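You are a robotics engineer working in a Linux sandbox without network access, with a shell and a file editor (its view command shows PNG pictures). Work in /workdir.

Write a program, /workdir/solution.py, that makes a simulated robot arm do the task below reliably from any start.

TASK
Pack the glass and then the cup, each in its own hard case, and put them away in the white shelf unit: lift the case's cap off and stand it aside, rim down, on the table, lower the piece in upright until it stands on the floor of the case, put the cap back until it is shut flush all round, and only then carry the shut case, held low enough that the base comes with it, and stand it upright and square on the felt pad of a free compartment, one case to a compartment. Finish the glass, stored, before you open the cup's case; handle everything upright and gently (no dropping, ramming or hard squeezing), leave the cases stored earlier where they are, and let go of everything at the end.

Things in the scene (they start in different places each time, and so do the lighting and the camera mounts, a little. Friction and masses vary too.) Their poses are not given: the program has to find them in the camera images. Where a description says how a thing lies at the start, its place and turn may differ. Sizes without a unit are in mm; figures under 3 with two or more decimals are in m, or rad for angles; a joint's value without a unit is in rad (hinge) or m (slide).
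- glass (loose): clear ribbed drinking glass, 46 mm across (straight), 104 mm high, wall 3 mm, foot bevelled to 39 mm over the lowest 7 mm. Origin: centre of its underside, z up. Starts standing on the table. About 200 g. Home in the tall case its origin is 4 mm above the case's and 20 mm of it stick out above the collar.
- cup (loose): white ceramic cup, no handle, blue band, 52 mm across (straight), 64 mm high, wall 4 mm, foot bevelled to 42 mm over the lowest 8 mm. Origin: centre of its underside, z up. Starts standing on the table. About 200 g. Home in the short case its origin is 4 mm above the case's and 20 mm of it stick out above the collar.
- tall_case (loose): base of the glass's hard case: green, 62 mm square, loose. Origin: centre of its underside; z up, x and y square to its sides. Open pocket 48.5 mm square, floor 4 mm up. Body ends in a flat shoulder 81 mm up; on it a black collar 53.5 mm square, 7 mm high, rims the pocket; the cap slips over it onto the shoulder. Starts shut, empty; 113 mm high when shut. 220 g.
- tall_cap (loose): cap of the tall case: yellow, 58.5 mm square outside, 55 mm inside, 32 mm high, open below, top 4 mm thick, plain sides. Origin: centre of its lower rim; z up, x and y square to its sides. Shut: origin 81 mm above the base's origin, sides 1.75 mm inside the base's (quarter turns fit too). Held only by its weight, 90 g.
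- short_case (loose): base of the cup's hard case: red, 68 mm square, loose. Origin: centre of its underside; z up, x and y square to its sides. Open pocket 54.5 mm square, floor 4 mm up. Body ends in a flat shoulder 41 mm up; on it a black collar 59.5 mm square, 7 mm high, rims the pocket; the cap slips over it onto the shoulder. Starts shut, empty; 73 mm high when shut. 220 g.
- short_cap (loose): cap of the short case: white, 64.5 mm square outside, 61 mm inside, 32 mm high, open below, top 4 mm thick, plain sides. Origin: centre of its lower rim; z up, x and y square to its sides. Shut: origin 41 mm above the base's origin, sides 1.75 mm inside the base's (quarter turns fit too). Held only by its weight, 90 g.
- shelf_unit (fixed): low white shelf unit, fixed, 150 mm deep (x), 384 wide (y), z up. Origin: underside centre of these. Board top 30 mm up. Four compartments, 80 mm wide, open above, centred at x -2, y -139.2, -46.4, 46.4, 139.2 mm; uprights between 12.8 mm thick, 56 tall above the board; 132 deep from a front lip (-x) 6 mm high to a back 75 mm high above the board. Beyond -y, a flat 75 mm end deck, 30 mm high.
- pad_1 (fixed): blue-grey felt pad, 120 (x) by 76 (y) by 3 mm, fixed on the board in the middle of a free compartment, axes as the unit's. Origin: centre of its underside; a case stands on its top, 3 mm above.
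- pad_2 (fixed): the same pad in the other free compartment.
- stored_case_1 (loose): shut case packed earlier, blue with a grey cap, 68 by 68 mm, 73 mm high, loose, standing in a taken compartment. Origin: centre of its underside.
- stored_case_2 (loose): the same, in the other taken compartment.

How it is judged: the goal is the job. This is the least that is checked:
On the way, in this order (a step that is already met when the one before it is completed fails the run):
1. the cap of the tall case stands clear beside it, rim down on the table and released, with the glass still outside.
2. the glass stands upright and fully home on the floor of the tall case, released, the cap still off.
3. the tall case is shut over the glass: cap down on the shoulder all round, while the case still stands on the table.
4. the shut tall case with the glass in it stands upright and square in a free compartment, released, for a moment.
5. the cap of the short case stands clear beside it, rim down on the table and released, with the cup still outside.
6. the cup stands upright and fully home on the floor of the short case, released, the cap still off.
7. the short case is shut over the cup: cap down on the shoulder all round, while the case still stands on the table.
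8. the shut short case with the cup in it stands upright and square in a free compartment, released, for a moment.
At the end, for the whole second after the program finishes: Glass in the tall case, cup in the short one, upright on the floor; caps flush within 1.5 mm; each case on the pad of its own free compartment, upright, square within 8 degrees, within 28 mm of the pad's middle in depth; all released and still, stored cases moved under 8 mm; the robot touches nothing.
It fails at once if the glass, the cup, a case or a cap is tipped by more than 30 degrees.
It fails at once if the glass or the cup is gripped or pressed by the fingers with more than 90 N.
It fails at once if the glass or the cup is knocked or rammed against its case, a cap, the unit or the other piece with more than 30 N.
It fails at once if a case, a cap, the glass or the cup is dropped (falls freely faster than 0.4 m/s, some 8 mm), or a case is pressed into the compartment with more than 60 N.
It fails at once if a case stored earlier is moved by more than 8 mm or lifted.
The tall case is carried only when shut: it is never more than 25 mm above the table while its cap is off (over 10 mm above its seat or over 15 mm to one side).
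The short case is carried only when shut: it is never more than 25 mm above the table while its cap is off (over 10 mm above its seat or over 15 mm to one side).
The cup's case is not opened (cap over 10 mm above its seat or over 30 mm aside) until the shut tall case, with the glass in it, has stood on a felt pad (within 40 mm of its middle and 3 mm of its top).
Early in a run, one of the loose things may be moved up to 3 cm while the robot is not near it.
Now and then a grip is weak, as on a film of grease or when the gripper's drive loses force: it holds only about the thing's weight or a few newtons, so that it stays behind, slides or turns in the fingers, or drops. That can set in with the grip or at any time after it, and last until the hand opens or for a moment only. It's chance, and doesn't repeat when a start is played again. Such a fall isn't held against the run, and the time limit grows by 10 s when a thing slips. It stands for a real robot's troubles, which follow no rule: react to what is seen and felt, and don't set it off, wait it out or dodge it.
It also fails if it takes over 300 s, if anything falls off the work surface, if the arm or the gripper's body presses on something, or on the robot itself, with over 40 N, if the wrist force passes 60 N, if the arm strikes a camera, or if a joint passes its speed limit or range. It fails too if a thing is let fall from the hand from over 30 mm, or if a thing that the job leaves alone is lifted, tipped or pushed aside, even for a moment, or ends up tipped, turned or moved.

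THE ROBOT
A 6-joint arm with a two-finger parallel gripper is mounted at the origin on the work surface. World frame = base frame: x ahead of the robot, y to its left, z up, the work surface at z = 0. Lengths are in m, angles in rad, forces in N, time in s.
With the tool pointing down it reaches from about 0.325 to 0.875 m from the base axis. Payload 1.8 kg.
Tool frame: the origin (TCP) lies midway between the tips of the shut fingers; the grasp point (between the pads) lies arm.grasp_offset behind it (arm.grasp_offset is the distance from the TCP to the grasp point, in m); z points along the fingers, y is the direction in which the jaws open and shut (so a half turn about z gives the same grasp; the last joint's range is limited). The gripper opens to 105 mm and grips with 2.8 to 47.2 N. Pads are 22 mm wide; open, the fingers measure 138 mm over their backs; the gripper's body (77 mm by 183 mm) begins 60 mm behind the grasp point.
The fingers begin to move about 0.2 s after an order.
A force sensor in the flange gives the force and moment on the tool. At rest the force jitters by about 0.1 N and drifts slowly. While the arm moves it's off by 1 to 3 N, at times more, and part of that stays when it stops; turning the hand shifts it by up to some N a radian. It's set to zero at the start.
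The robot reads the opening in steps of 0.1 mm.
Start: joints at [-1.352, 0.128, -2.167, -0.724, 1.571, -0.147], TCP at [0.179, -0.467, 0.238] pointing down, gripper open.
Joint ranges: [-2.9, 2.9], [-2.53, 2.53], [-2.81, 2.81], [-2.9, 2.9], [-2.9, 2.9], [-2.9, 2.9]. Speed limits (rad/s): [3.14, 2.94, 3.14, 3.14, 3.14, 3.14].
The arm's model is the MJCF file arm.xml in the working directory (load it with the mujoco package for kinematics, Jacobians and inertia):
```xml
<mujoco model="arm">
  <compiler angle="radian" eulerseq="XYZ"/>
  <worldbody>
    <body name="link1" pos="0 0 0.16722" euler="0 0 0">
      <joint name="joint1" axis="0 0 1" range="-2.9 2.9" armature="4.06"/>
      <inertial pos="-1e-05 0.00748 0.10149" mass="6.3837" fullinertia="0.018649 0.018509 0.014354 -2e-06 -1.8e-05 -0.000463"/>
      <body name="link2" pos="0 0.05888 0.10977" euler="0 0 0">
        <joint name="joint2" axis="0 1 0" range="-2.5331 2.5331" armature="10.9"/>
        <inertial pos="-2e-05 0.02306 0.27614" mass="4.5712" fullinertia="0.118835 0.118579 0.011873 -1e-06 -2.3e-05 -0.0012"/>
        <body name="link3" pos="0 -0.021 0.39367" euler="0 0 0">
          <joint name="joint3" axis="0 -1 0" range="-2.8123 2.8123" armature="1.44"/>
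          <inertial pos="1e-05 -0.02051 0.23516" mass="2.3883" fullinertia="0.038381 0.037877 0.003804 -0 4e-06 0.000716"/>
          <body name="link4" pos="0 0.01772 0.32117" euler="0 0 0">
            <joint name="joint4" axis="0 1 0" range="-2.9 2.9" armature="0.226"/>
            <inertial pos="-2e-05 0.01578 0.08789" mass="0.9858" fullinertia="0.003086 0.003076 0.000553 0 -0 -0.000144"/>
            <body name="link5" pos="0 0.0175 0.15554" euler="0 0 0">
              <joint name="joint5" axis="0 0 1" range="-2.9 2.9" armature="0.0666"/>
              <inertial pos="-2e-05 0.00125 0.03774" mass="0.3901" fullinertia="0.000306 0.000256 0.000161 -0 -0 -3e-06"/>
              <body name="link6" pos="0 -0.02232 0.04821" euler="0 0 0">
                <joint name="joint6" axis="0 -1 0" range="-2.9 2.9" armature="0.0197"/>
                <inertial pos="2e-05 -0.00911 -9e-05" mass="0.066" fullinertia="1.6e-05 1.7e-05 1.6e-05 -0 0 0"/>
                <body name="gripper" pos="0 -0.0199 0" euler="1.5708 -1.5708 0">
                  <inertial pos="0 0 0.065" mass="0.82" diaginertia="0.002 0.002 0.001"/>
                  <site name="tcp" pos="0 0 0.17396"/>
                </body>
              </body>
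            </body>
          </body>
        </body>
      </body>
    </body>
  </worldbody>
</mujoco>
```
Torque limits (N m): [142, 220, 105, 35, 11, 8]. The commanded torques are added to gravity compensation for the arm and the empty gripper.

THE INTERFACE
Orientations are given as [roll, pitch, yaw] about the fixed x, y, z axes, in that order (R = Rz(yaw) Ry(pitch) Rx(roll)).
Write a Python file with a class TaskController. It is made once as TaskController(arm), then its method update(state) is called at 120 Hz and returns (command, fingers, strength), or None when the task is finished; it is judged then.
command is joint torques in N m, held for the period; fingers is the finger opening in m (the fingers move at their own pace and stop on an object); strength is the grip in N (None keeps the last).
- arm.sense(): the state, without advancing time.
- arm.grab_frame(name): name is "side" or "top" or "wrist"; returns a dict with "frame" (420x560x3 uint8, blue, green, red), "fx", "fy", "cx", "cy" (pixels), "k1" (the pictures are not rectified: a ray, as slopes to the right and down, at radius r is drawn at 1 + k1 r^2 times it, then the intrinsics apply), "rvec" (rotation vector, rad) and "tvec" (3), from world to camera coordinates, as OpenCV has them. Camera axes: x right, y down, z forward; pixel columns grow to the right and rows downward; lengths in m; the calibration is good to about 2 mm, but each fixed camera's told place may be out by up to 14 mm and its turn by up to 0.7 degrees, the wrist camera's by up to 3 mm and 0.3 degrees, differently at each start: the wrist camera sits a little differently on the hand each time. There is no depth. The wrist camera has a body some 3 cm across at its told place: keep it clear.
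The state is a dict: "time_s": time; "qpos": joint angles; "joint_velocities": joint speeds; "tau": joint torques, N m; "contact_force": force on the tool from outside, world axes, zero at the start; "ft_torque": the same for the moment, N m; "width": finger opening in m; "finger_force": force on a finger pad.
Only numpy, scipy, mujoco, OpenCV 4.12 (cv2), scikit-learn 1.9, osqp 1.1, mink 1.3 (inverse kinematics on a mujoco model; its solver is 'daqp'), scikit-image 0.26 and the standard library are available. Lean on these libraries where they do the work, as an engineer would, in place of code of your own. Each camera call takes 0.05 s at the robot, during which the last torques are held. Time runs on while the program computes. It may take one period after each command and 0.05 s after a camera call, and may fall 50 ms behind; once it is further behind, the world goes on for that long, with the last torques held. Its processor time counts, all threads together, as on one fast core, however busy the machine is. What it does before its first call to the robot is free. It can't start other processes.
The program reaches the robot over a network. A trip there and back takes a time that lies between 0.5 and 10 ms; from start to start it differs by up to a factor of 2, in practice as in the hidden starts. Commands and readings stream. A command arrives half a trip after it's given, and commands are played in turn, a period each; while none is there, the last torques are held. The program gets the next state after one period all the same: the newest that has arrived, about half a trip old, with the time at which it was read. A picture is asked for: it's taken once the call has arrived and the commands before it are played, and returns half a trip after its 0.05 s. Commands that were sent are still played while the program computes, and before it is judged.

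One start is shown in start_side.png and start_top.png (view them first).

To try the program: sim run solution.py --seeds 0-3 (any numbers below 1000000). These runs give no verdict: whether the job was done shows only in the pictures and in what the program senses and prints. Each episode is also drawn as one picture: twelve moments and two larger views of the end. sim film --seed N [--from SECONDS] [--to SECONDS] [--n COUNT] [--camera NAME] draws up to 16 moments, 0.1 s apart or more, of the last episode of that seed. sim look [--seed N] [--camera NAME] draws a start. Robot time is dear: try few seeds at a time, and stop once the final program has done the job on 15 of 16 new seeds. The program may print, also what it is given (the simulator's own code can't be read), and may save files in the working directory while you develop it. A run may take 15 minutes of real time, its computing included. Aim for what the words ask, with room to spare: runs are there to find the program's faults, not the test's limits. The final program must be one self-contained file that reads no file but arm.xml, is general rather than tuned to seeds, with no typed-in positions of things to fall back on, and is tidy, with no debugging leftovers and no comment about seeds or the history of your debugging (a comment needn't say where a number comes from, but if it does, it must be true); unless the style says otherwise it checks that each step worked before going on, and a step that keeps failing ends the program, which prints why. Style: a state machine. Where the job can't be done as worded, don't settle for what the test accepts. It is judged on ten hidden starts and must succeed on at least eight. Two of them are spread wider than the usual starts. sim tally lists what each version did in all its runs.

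```bash
cd /workdir; ls -la; cat arm.xml | head -5; sim --help; nproc; python -c "import sys;print(sys.version)"
```

View /workdir/start_side.png

View /workdir/start_top.png

```text
total 576
drwxr-xr-x  3 agent agent   4096 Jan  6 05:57 .
drwxr-xr-x 23 root  root    4096 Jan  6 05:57 ..
-rw-r--r--  1 agent agent   2089 Jan  1  1970 arm.xml
drwxr-xr-x  2 agent agent   4096 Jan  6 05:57 pics
-rw-r--r--  1 agent agent 287699 Jan  1  1970 start_side.png
-rw-r--r--  1 agent agent 282525 Jan  1  1970 start_top.png
<mujoco model="arm">
  <compiler angle="radian" eulerseq="XYZ"/>
  <worldbody>
    <body name="link1" pos="0 0 0.16722" euler="0 0 0">
      <joint name="joint1" axis="0 0 1" range="-2.9 2.9" armature="4.06"/>
usage: sim [-h] {run,look,film,tally} ...

positional arguments:
  {run,look,film,tally}

options:
  -h, --help            show this help message and exit
4
3.13.15 (main, Aug  5 2026, 12:25:43) [GCC 15.3.0]
```

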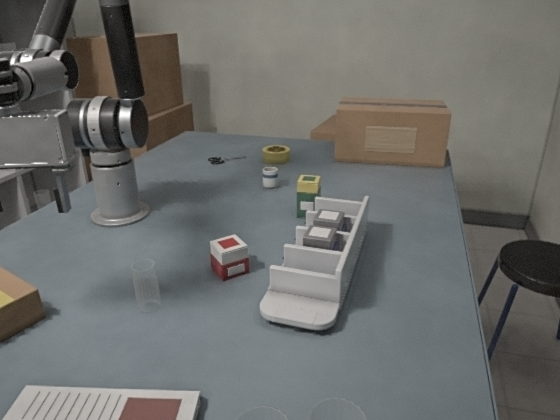

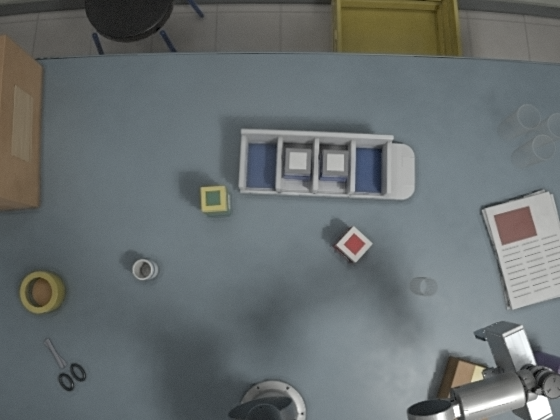

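```bash
cd /workdir; for c in run look film tally; do sim $c --help; done; ls pics; sim tally; for s in 0 1 2 3 4 5; do sim look --seed $s --camera top; done; ls pics
```

```text
usage: sim run [-h] [--seeds SEEDS] [--film] program

positional arguments:
  program

options:
  -h, --help     show this help message and exit
  --seeds SEEDS
  --film
usage: sim look [-h] [--seed SEED] [--camera CAMERA]

options:
  -h, --help       show this help message and exit
  --seed SEED
  --camera CAMERA
usage: sim film [-h] [--seed SEED] [--from START] [--to STOP] [--n N]
                [--camera CAMERA]

options:
  -h, --help       show this help message and exit
  --seed SEED
  --from START
  --to STOP
  --n N
  --camera CAMERA
usage: sim tally [-h] [program]

positional arguments:
  program

options:
  -h, --help  show this help message and exit
no runs yet
picture: /workdir/pics/look_1.png
picture: /workdir/pics/look_2.png
picture: /workdir/pics/look_3.png
picture: /workdir/pics/look_4.png
picture: /workdir/pics/look_5.png
picture: /workdir/pics/look_6.png
look_1.png
look_2.png
look_3.png
look_4.png
look_5.png
look_6.png
```

```bash
cd /workdir; for s in 6 7 8 9 10 11; do sim look --seed $s --camera top; done; sim look --seed 0 --camera wrist; python -c "
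import cv2,numpy as np
I=[cv2.imread(f'pics/look_{i}.png') for i in range(1,13)]
print(I[0].shape)
cv2.imwrite('m.png',np.vstack([np.hstack(I[i:i+3]) for i in range(0,12,3)]))"
```

View /workdir/m.png

View /workdir/pics/look_13.png

```text
picture: /workdir/pics/look_7.png
picture: /workdir/pics/look_8.png
picture: /workdir/pics/look_9.png
picture: /workdir/pics/look_10.png
picture: /workdir/pics/look_11.png
picture: /workdir/pics/look_12.png
picture: /workdir/pics/look_13.png
(420, 560, 3)
```

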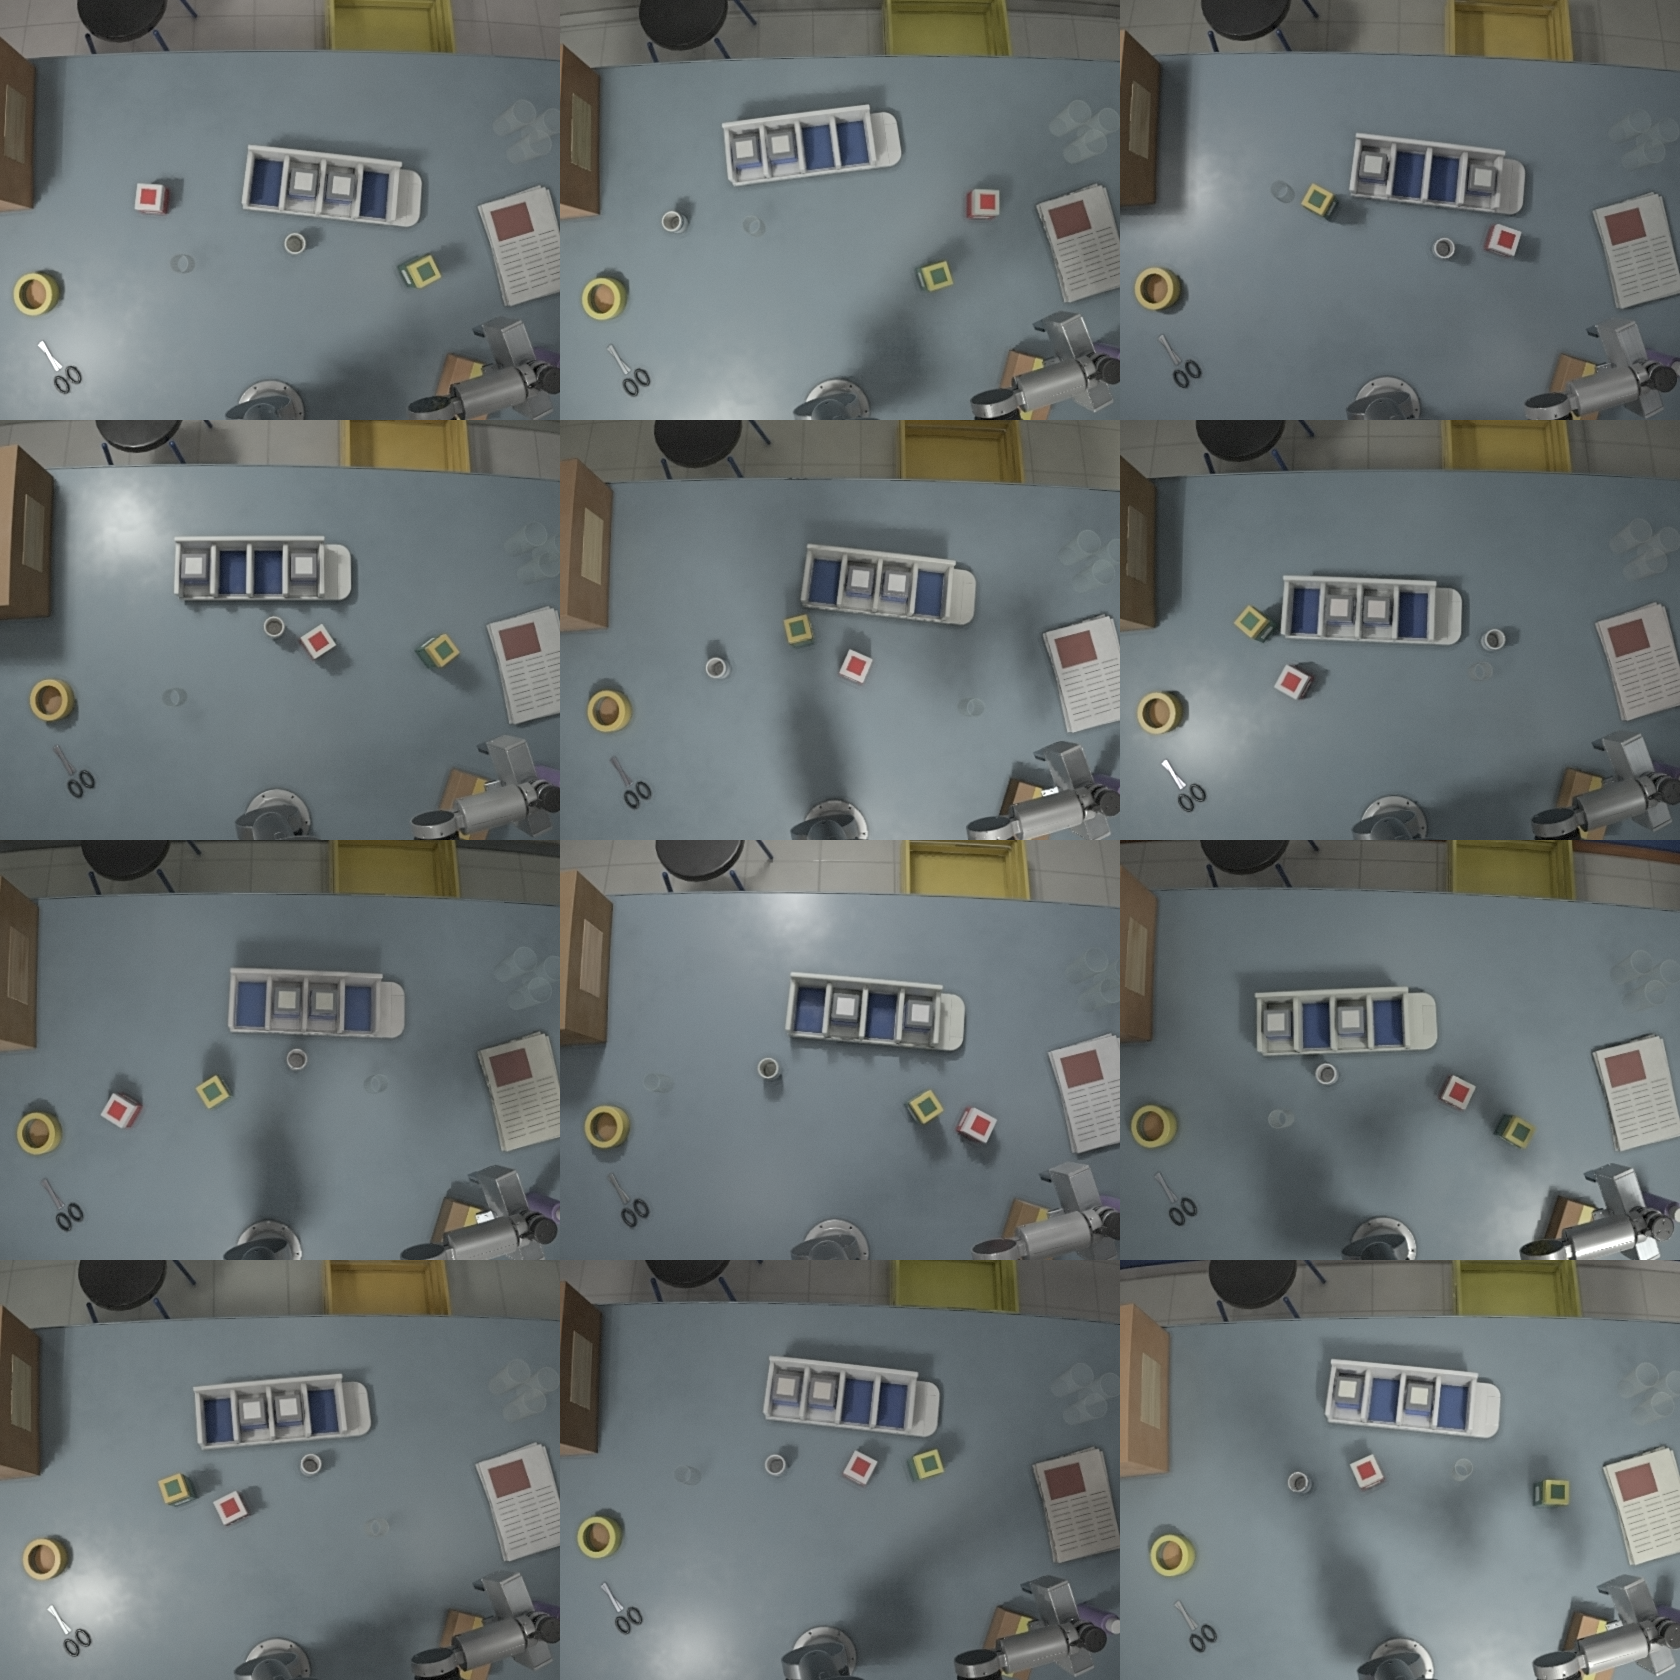

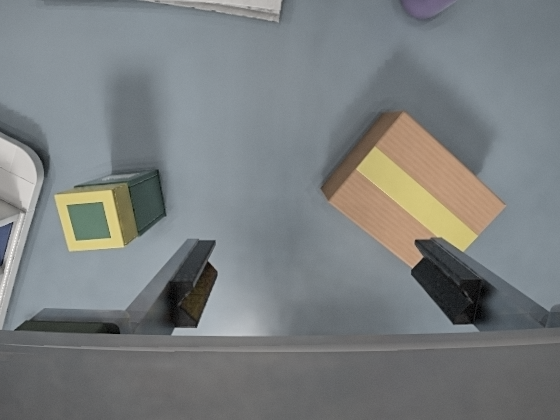

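```bash
cd /workdir; mkdir -p dev data; cat > dev/probe1.py <<'E'
import numpy as np, mujoco, cv2, pickle, time
from scipy.spatial.transform import Rotation as Rot
class TaskController:
    def __init__(s, arm):
        s.arm=arm; s.m=mujoco.MjModel.from_xml_path('arm.xml'); s.d=mujoco.MjData(s.m)
        print([a for a in dir(arm) if not a.startswith('_')], arm.grasp_offset)
        s.log=[]; s.fr=[]; s.g=None; s.I=np.zeros(6); s.f=0.105
    def fk(s,q):
        s.d.qpos[:]=q; mujoco.mj_kinematics(s.m,s.d); mujoco.mj_comPos(s.m,s.d)
        return s.d.site_xpos[0].copy(), s.d.site_xmat[0].reshape(3,3).copy()
    def ik(s,p,yaw,q):
        R=Rot.from_euler('xyz',[np.pi,0,yaw]).as_matrix(); q=q.copy(); J=np.zeros((6,6))
        for i in range(60):
            pp,RR=s.fk(q); mujoco.mj_jacSite(s.m,s.d,J[:3],J[3:],0)
            e=np.r_[p-pp,Rot.from_matrix(R@RR.T).as_rotvec()]
            dq=np.linalg.solve(J,e); q+=dq*min(1,0.3/(np.abs(dq).max()+1e-9))
        return q
    def snap(s,n):
        f=s.arm.grab_frame(n); f['q']=np.array(s.st['qpos']); f['name']=n; f['t']=s.st['time_s']; f['w']=s.st['width']; s.fr.append(f)
    def wait(s,T):
        t=s.st['time_s']
        while s.st['time_s']<t+T: yield
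    def go(s,p,yaw,T):
        q0=s.q.copy(); q1=s.ik(np.array(p),yaw,q0); t=s.st['time_s']
        while True:
            u=min(1,(s.st['time_s']-t)/T)
            s.q=q0+(q1-q0)*(10*u**3-15*u**4+6*u**5); s.v=(q1-q0)*(30*u**2-60*u**3+30*u**4)/T; s.a=(q1-q0)*(60*u-180*u**2+120*u**3)/T/T
            yield
            if u>=1: break
    def run(s):
        p,R=s.fk(s.q); print(p,R,Rot.from_matrix(R).as_euler('xyz'))
        y0=Rot.from_matrix(R).as_euler('xyz')[2]
        yield from s.wait(.3)
        for n in ('top','side','wrist'): s.snap(n); yield
        for w in (0.06,0.0,0.105):
            s.f=w; yield from s.wait(1.5); s.snap('wrist')
        for p,y in [((.35,-.3,.24),0),((.4,-.3,.17),0.5),((.45,-.05,.2),.5),((.45,-.05,.2),1.5),((.4,.2,.2),1.5),((.4,.2,.2),0),((.62,-.1,.25),0),((.62,-.1,.25),-1.5),((.62,-.1,.2),-1.5),((.62,-.09,.2),-1.5)]:
            yield from s.go(p,y0+y,2.0); yield from s.wait(1.0); s.snap('wrist')
        yield from s.wait(.3)
        t=time.process_time()
        while time.process_time()-t<.5: pass
        yield from s.wait(1)
    def update(s,st):
        s.st=st; q=np.array(st['qpos']); v=np.array(st['joint_velocities'])
        if s.g is None: s.q=q.copy(); s.v=np.zeros(6); s.a=np.zeros(6); s.g=s.run(); print(st)
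        try: next(s.g)
        except StopIteration:
            pickle.dump((s.log,s.fr),open('data/p1.pkl','wb')); return None
        s.d.qpos[:]=q; s.d.qvel[:]=0; mujoco.mj_forward(s.m,s.d); g=s.d.qfrc_bias.copy(); s.d.qvel[:]=s.v; mujoco.mj_forward(s.m,s.d)
        M=np.zeros((6,6)); mujoco.mj_fullM(s.m,s.d,M) if False else None
        for i in range(6):
            mujoco.mj_mulM(s.m,s.d,M[i],np.eye(6)[i])
        w=18; e=s.q-q; s.I+=e/120
        tau=M@(s.a+w*w*e+1.6*w*(s.v-v)+w*w*4*s.I)+s.d.qfrc_bias-g
        s.log.append(np.r_[st['time_s'],q,v,s.q,s.v,s.a,tau,st['tau'],st['contact_force'],st['ft_torque'],st['width'],st['finger_force'],g,np.diag(M)])
        return tau,s.f,10
E
time sim run dev/probe1.py --seeds 0; python -c "import matplotlib"
```

```text
seed 0: ran (37.72 s, 0.29 s of it while the program computed)
  peaks (forces smoothed over 0.04 s; joint_speed as a share of its limit): {'wrist_N': 1.05, 'joint_speed': 0.5}
  printed:
    ['IKError', 'grab_frame', 'grasp_offset', 'sense'] 0.0115
    {'time_s': 0.0, 'qpos': array([-1.35172179,  0.12879298, -2.16785494, -0.72372557,  1.57080114,
           -0.14675646]), 'joint_velocities': array([ 4.80704185e-04, -2.77619744e-04, -9.68998891e-04, -3.98903856e-04,
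           -7.99834144e-04, -2.88574049e-05]), 'tau': array([ 3.17158203e-02, -1.66190049e+01,  1.26920893e+01, -3.32975057e+00,
           -9.41349083e-03,  1.54869728e-02]), 'contact_force': array([0., 0., 0.]), 'ft_torque': array([-7.73472962e-05, -1.08830117e-03,  6.58324695e-04]), 'finger_force': 0.0, 'width': 0.10534}
    [ 0.178728   -0.46637023  0.23760295] [[ 3.57721510e-01 -9.33828204e-01 -4.53905952e-04]
     [-9.33825948e-01 -3.57721656e-01  2.07755868e-03]
     [-2.10245488e-03 -3.19318271e-04 -9.99997739e-01]] [-3.14127333e+00  2.10245642e-03 -1.20496868e+00]
seed 0 drawn, picture: /workdir/pics/film_1_0.png
1 run

real	0m36.672s
user	0m0.049s
sys	0m0.004s
Traceback (most recent call last):
  File "<string>", line 1, in <module>
    import matplotlib
ModuleNotFoundError: No module named 'matplotlib'
```

```bash
cd /workdir; cat > dev/plot.py <<'E'
import numpy as np, cv2
def plot(t,rows,fn,W=1500,H=170):
    ims=[]
    cols=[(200,0,0),(0,140,0),(0,0,220),(0,150,200),(180,0,180),(0,0,0)]
    for name,Y in rows:
        Y=np.asarray(Y,float).reshape(len(t),-1); im=np.full((H,W,3),255,np.uint8); lo,hi=np.nanmin(Y),np.nanmax(Y)+1e-9
        X=(t-t[0])/(t[-1]-t[0])*(W-1)
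        step=[s for s in (.1,.2,.5,1,2,5,10,20,50) if (t[-1]-t[0])/s<32][0]
        for k in np.arange(np.ceil(t[0]/step)*step,t[-1],step):
            x=int((k-t[0])/(t[-1]-t[0])*(W-1)); cv2.line(im,(x,0),(x,H),(230,230,230)); cv2.putText(im,f'{k:.4g}',(x,H-3),0,.35,(90,90,90))
        y0=int(H-6-(0-lo)/(hi-lo)*(H-12)); cv2.line(im,(0,y0),(W,y0),(200,200,200))
        for j in range(Y.shape[1]):
            cv2.polylines(im,[np.c_[X,H-6-(Y[:,j]-lo)/(hi-lo)*(H-12)].astype(np.int32)],False,cols[j%6],1,cv2.LINE_AA)
        cv2.putText(im,f'{name} [{lo:.4g},{hi:.4g}]',(5,14),0,.5,(0,0,0)); cv2.line(im,(0,H-1),(W,H-1),(0,0,0)); ims.append(im)
    cv2.imwrite(fn,np.vstack(ims))
E
python - <<'E'
import sys;sys.path.insert(0,'dev')
import pickle,numpy as np,cv2,mujoco
from plot import plot
np.set_printoptions(precision=5,suppress=True,linewidth=150)
L,F=pickle.load(open('data/p1.pkl','rb'));L=np.array(L)
t=L[:,0];q,v,qd,vd,ad,tau,tm=[L[:,1+6*i:7+6*i] for i in range(7)]
plot(t,[('e123',(qd-q)[:,:3]),('e456',(qd-q)[:,3:]),('vd',vd),('tau123',tau[:,:3]),('tau456',tau[:,3:]),('F',L[:,43:46]),('T',L[:,46:49]),('w',L[:,49]),('tm-g-tau',tm-L[:,51:57]-tau)],'p.png')
print(L[-1,57:], np.unique(np.round(np.diff(t),4),return_counts=True)); print(q[-100:].std(0),v[-100:].std(0), L[:5,49])
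m=mujoco.MjModel.from_xml_path('arm.xml');d=mujoco.MjData(m)
for f in F:
    R=cv2.Rodrigues(np.array(f['rvec']))[0];c=-R.T@np.array(f['tvec']).ravel()
    d.qpos[:]=f['q'];mujoco.mj_kinematics(m,d);Rt=d.site_xmat[0].reshape(3,3)
    if f['name']=='wrist': print(Rt.T@(c-d.site_xpos[0]),(Rt.T@R.T).ravel(),f['w'])
    else: print(c,R)
    if f is F[0] or f is F[1] or f is F[2]: print({k:v for k,v in f.items() if k!='frame'})
I=[f['frame'] for f in F[3:15]]
cv2.imwrite('m.png',np.vstack([np.hstack(I[i:i+3]) for i in range(0,12,3)]))
E
```

View /workdir/p.png

View /workdir/m.png

View /workdir/pics/film_1_0.png

```text
[ 5.28936 12.56962  2.11979  0.29986  0.07827  0.02072] (array([0.0083, 0.0084, 0.0666, 0.0667, 0.075 , 0.3   ]), array([2798, 1400,    4,    6,    6,    1]))
[0.00002 0.00002 0.00002 0.00002 0.00002 0.00002] [0.00051 0.00051 0.00054 0.00049 0.0005  0.00055] [0.10534 0.10534 0.10534 0.10534 0.10534]
[ 0.37812 -0.01701  1.21124] [[-0.01302 -0.99991  0.00129]
 [-0.99204  0.01275 -0.12527]
 [ 0.12525 -0.00291 -0.99212]]
{'fx': 460.8830240557522, 'fy': 460.8830240557522, 'cx': 277.72598804368, 'cy': 210.65059771678642, 'k1': -0.14377094541630836, 'rvec': array([ 2.14351, -2.17143,  0.13793]), 'tvec': array([-0.01364,  0.52706,  1.15429]), 'q': array([-1.3517 ,  0.12881, -2.16791, -0.72371,  1.57078, -0.1467 ]), 'name': 'top', 't': 0.3, 'w': 0.104995}
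[ 0.78725 -1.02836  0.52887] [[ 0.96539  0.26075  0.00537]
 [ 0.10804 -0.38113 -0.91819]
 [-0.23737  0.88699 -0.39611]]
{'fx': 441.6514458721275, 'fy': 441.6514458721275, 'cx': 283.3410750647583, 'cy': 206.54559837341867, 'k1': -0.04950648053911396, 'rvec': array([ 1.96415,  0.26411, -0.16615]), 'tvec': array([-0.4947 ,  0.00861,  1.30851]), 'q': array([-1.35172,  0.12882, -2.16787, -0.72376,  1.57079, -0.14667]), 'name': 'side', 't': 0.375, 'w': 0.104995}
[ 0.06831 -0.01717 -0.1543 ] [ 0.00095 -0.96784 -0.25155  1.       0.00099 -0.00002  0.00027 -0.25155  0.96784] 0.104995
{'fx': 310.28645024832673, 'fy': 310.28645024832673, 'cx': 281.1981412404323, 'cy': 202.42614983598668, 'k1': -0.058571041220264276, 'rvec': array([-0.5601 ,  3.01943,  0.38949]), 'tvec': array([0.01693, 0.45014, 0.52301]), 'q': array([-1.35168,  0.1288 , -2.16792, -0.72373,  1.57081, -0.14669]), 'name': 'wrist', 't': 0.4417, 'w': 0.104995}
[ 0.06831 -0.0172  -0.1543 ] [ 0.00098 -0.96784 -0.25157  1.       0.00102 -0.       0.00026 -0.25157  0.96784] 0.06003
[ 0.06832 -0.01718 -0.15428] [ 0.00097 -0.96783 -0.25161  1.       0.001    0.00001  0.00024 -0.25161  0.96783] 0.00046
[ 0.0683  -0.01719 -0.15429] [ 0.00098 -0.96784 -0.25158  1.       0.00101 -0.00002  0.00027 -0.25158  0.96784] 0.104995
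[ 0.06831 -0.0172  -0.1543 ] [ 0.00101 -0.96784 -0.25156  1.       0.00104  0.       0.00026 -0.25156  0.96784] 0.104995
[ 0.0683  -0.01717 -0.15431] [ 0.00096 -0.96784 -0.25156  1.       0.00099  0.       0.00025 -0.25156  0.96784] 0.104995
[ 0.06831 -0.01718 -0.1543 ] [ 0.00095 -0.96784 -0.25157  1.       0.00099 -0.00003  0.00028 -0.25157  0.96784] 0.104995
[ 0.0683  -0.01719 -0.15427] [ 0.00096 -0.96782 -0.25163  1.       0.00101 -0.00004  0.00029 -0.25163  0.96782] 0.104995
[ 0.0683  -0.01716 -0.15428] [ 0.0009  -0.96783 -0.25162  1.       0.00094 -0.00003  0.00026 -0.25161  0.96783] 0.104995
[ 0.06838 -0.01721 -0.15443] [ 0.00081 -0.96785 -0.25154  1.       0.00098 -0.00056  0.00079 -0.25154  0.96785] 0.104995
[ 0.06831 -0.01718 -0.15426] [ 0.00096 -0.96783 -0.25162  1.       0.00099  0.       0.00025 -0.25162  0.96783] 0.104995
[ 0.0683  -0.01717 -0.15429] [ 0.00094 -0.96783 -0.25159  1.       0.00098 -0.00002  0.00026 -0.25159  0.96783] 0.104995
[ 0.06832 -0.01718 -0.15427] [ 0.00097 -0.96784 -0.25156  1.       0.00101 -0.       0.00025 -0.25156  0.96784] 0.104995
[ 0.0683  -0.01715 -0.15429] [ 0.00099 -0.96784 -0.25155  1.       0.00103 -0.00002  0.00028 -0.25155  0.96784] 0.104995
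```

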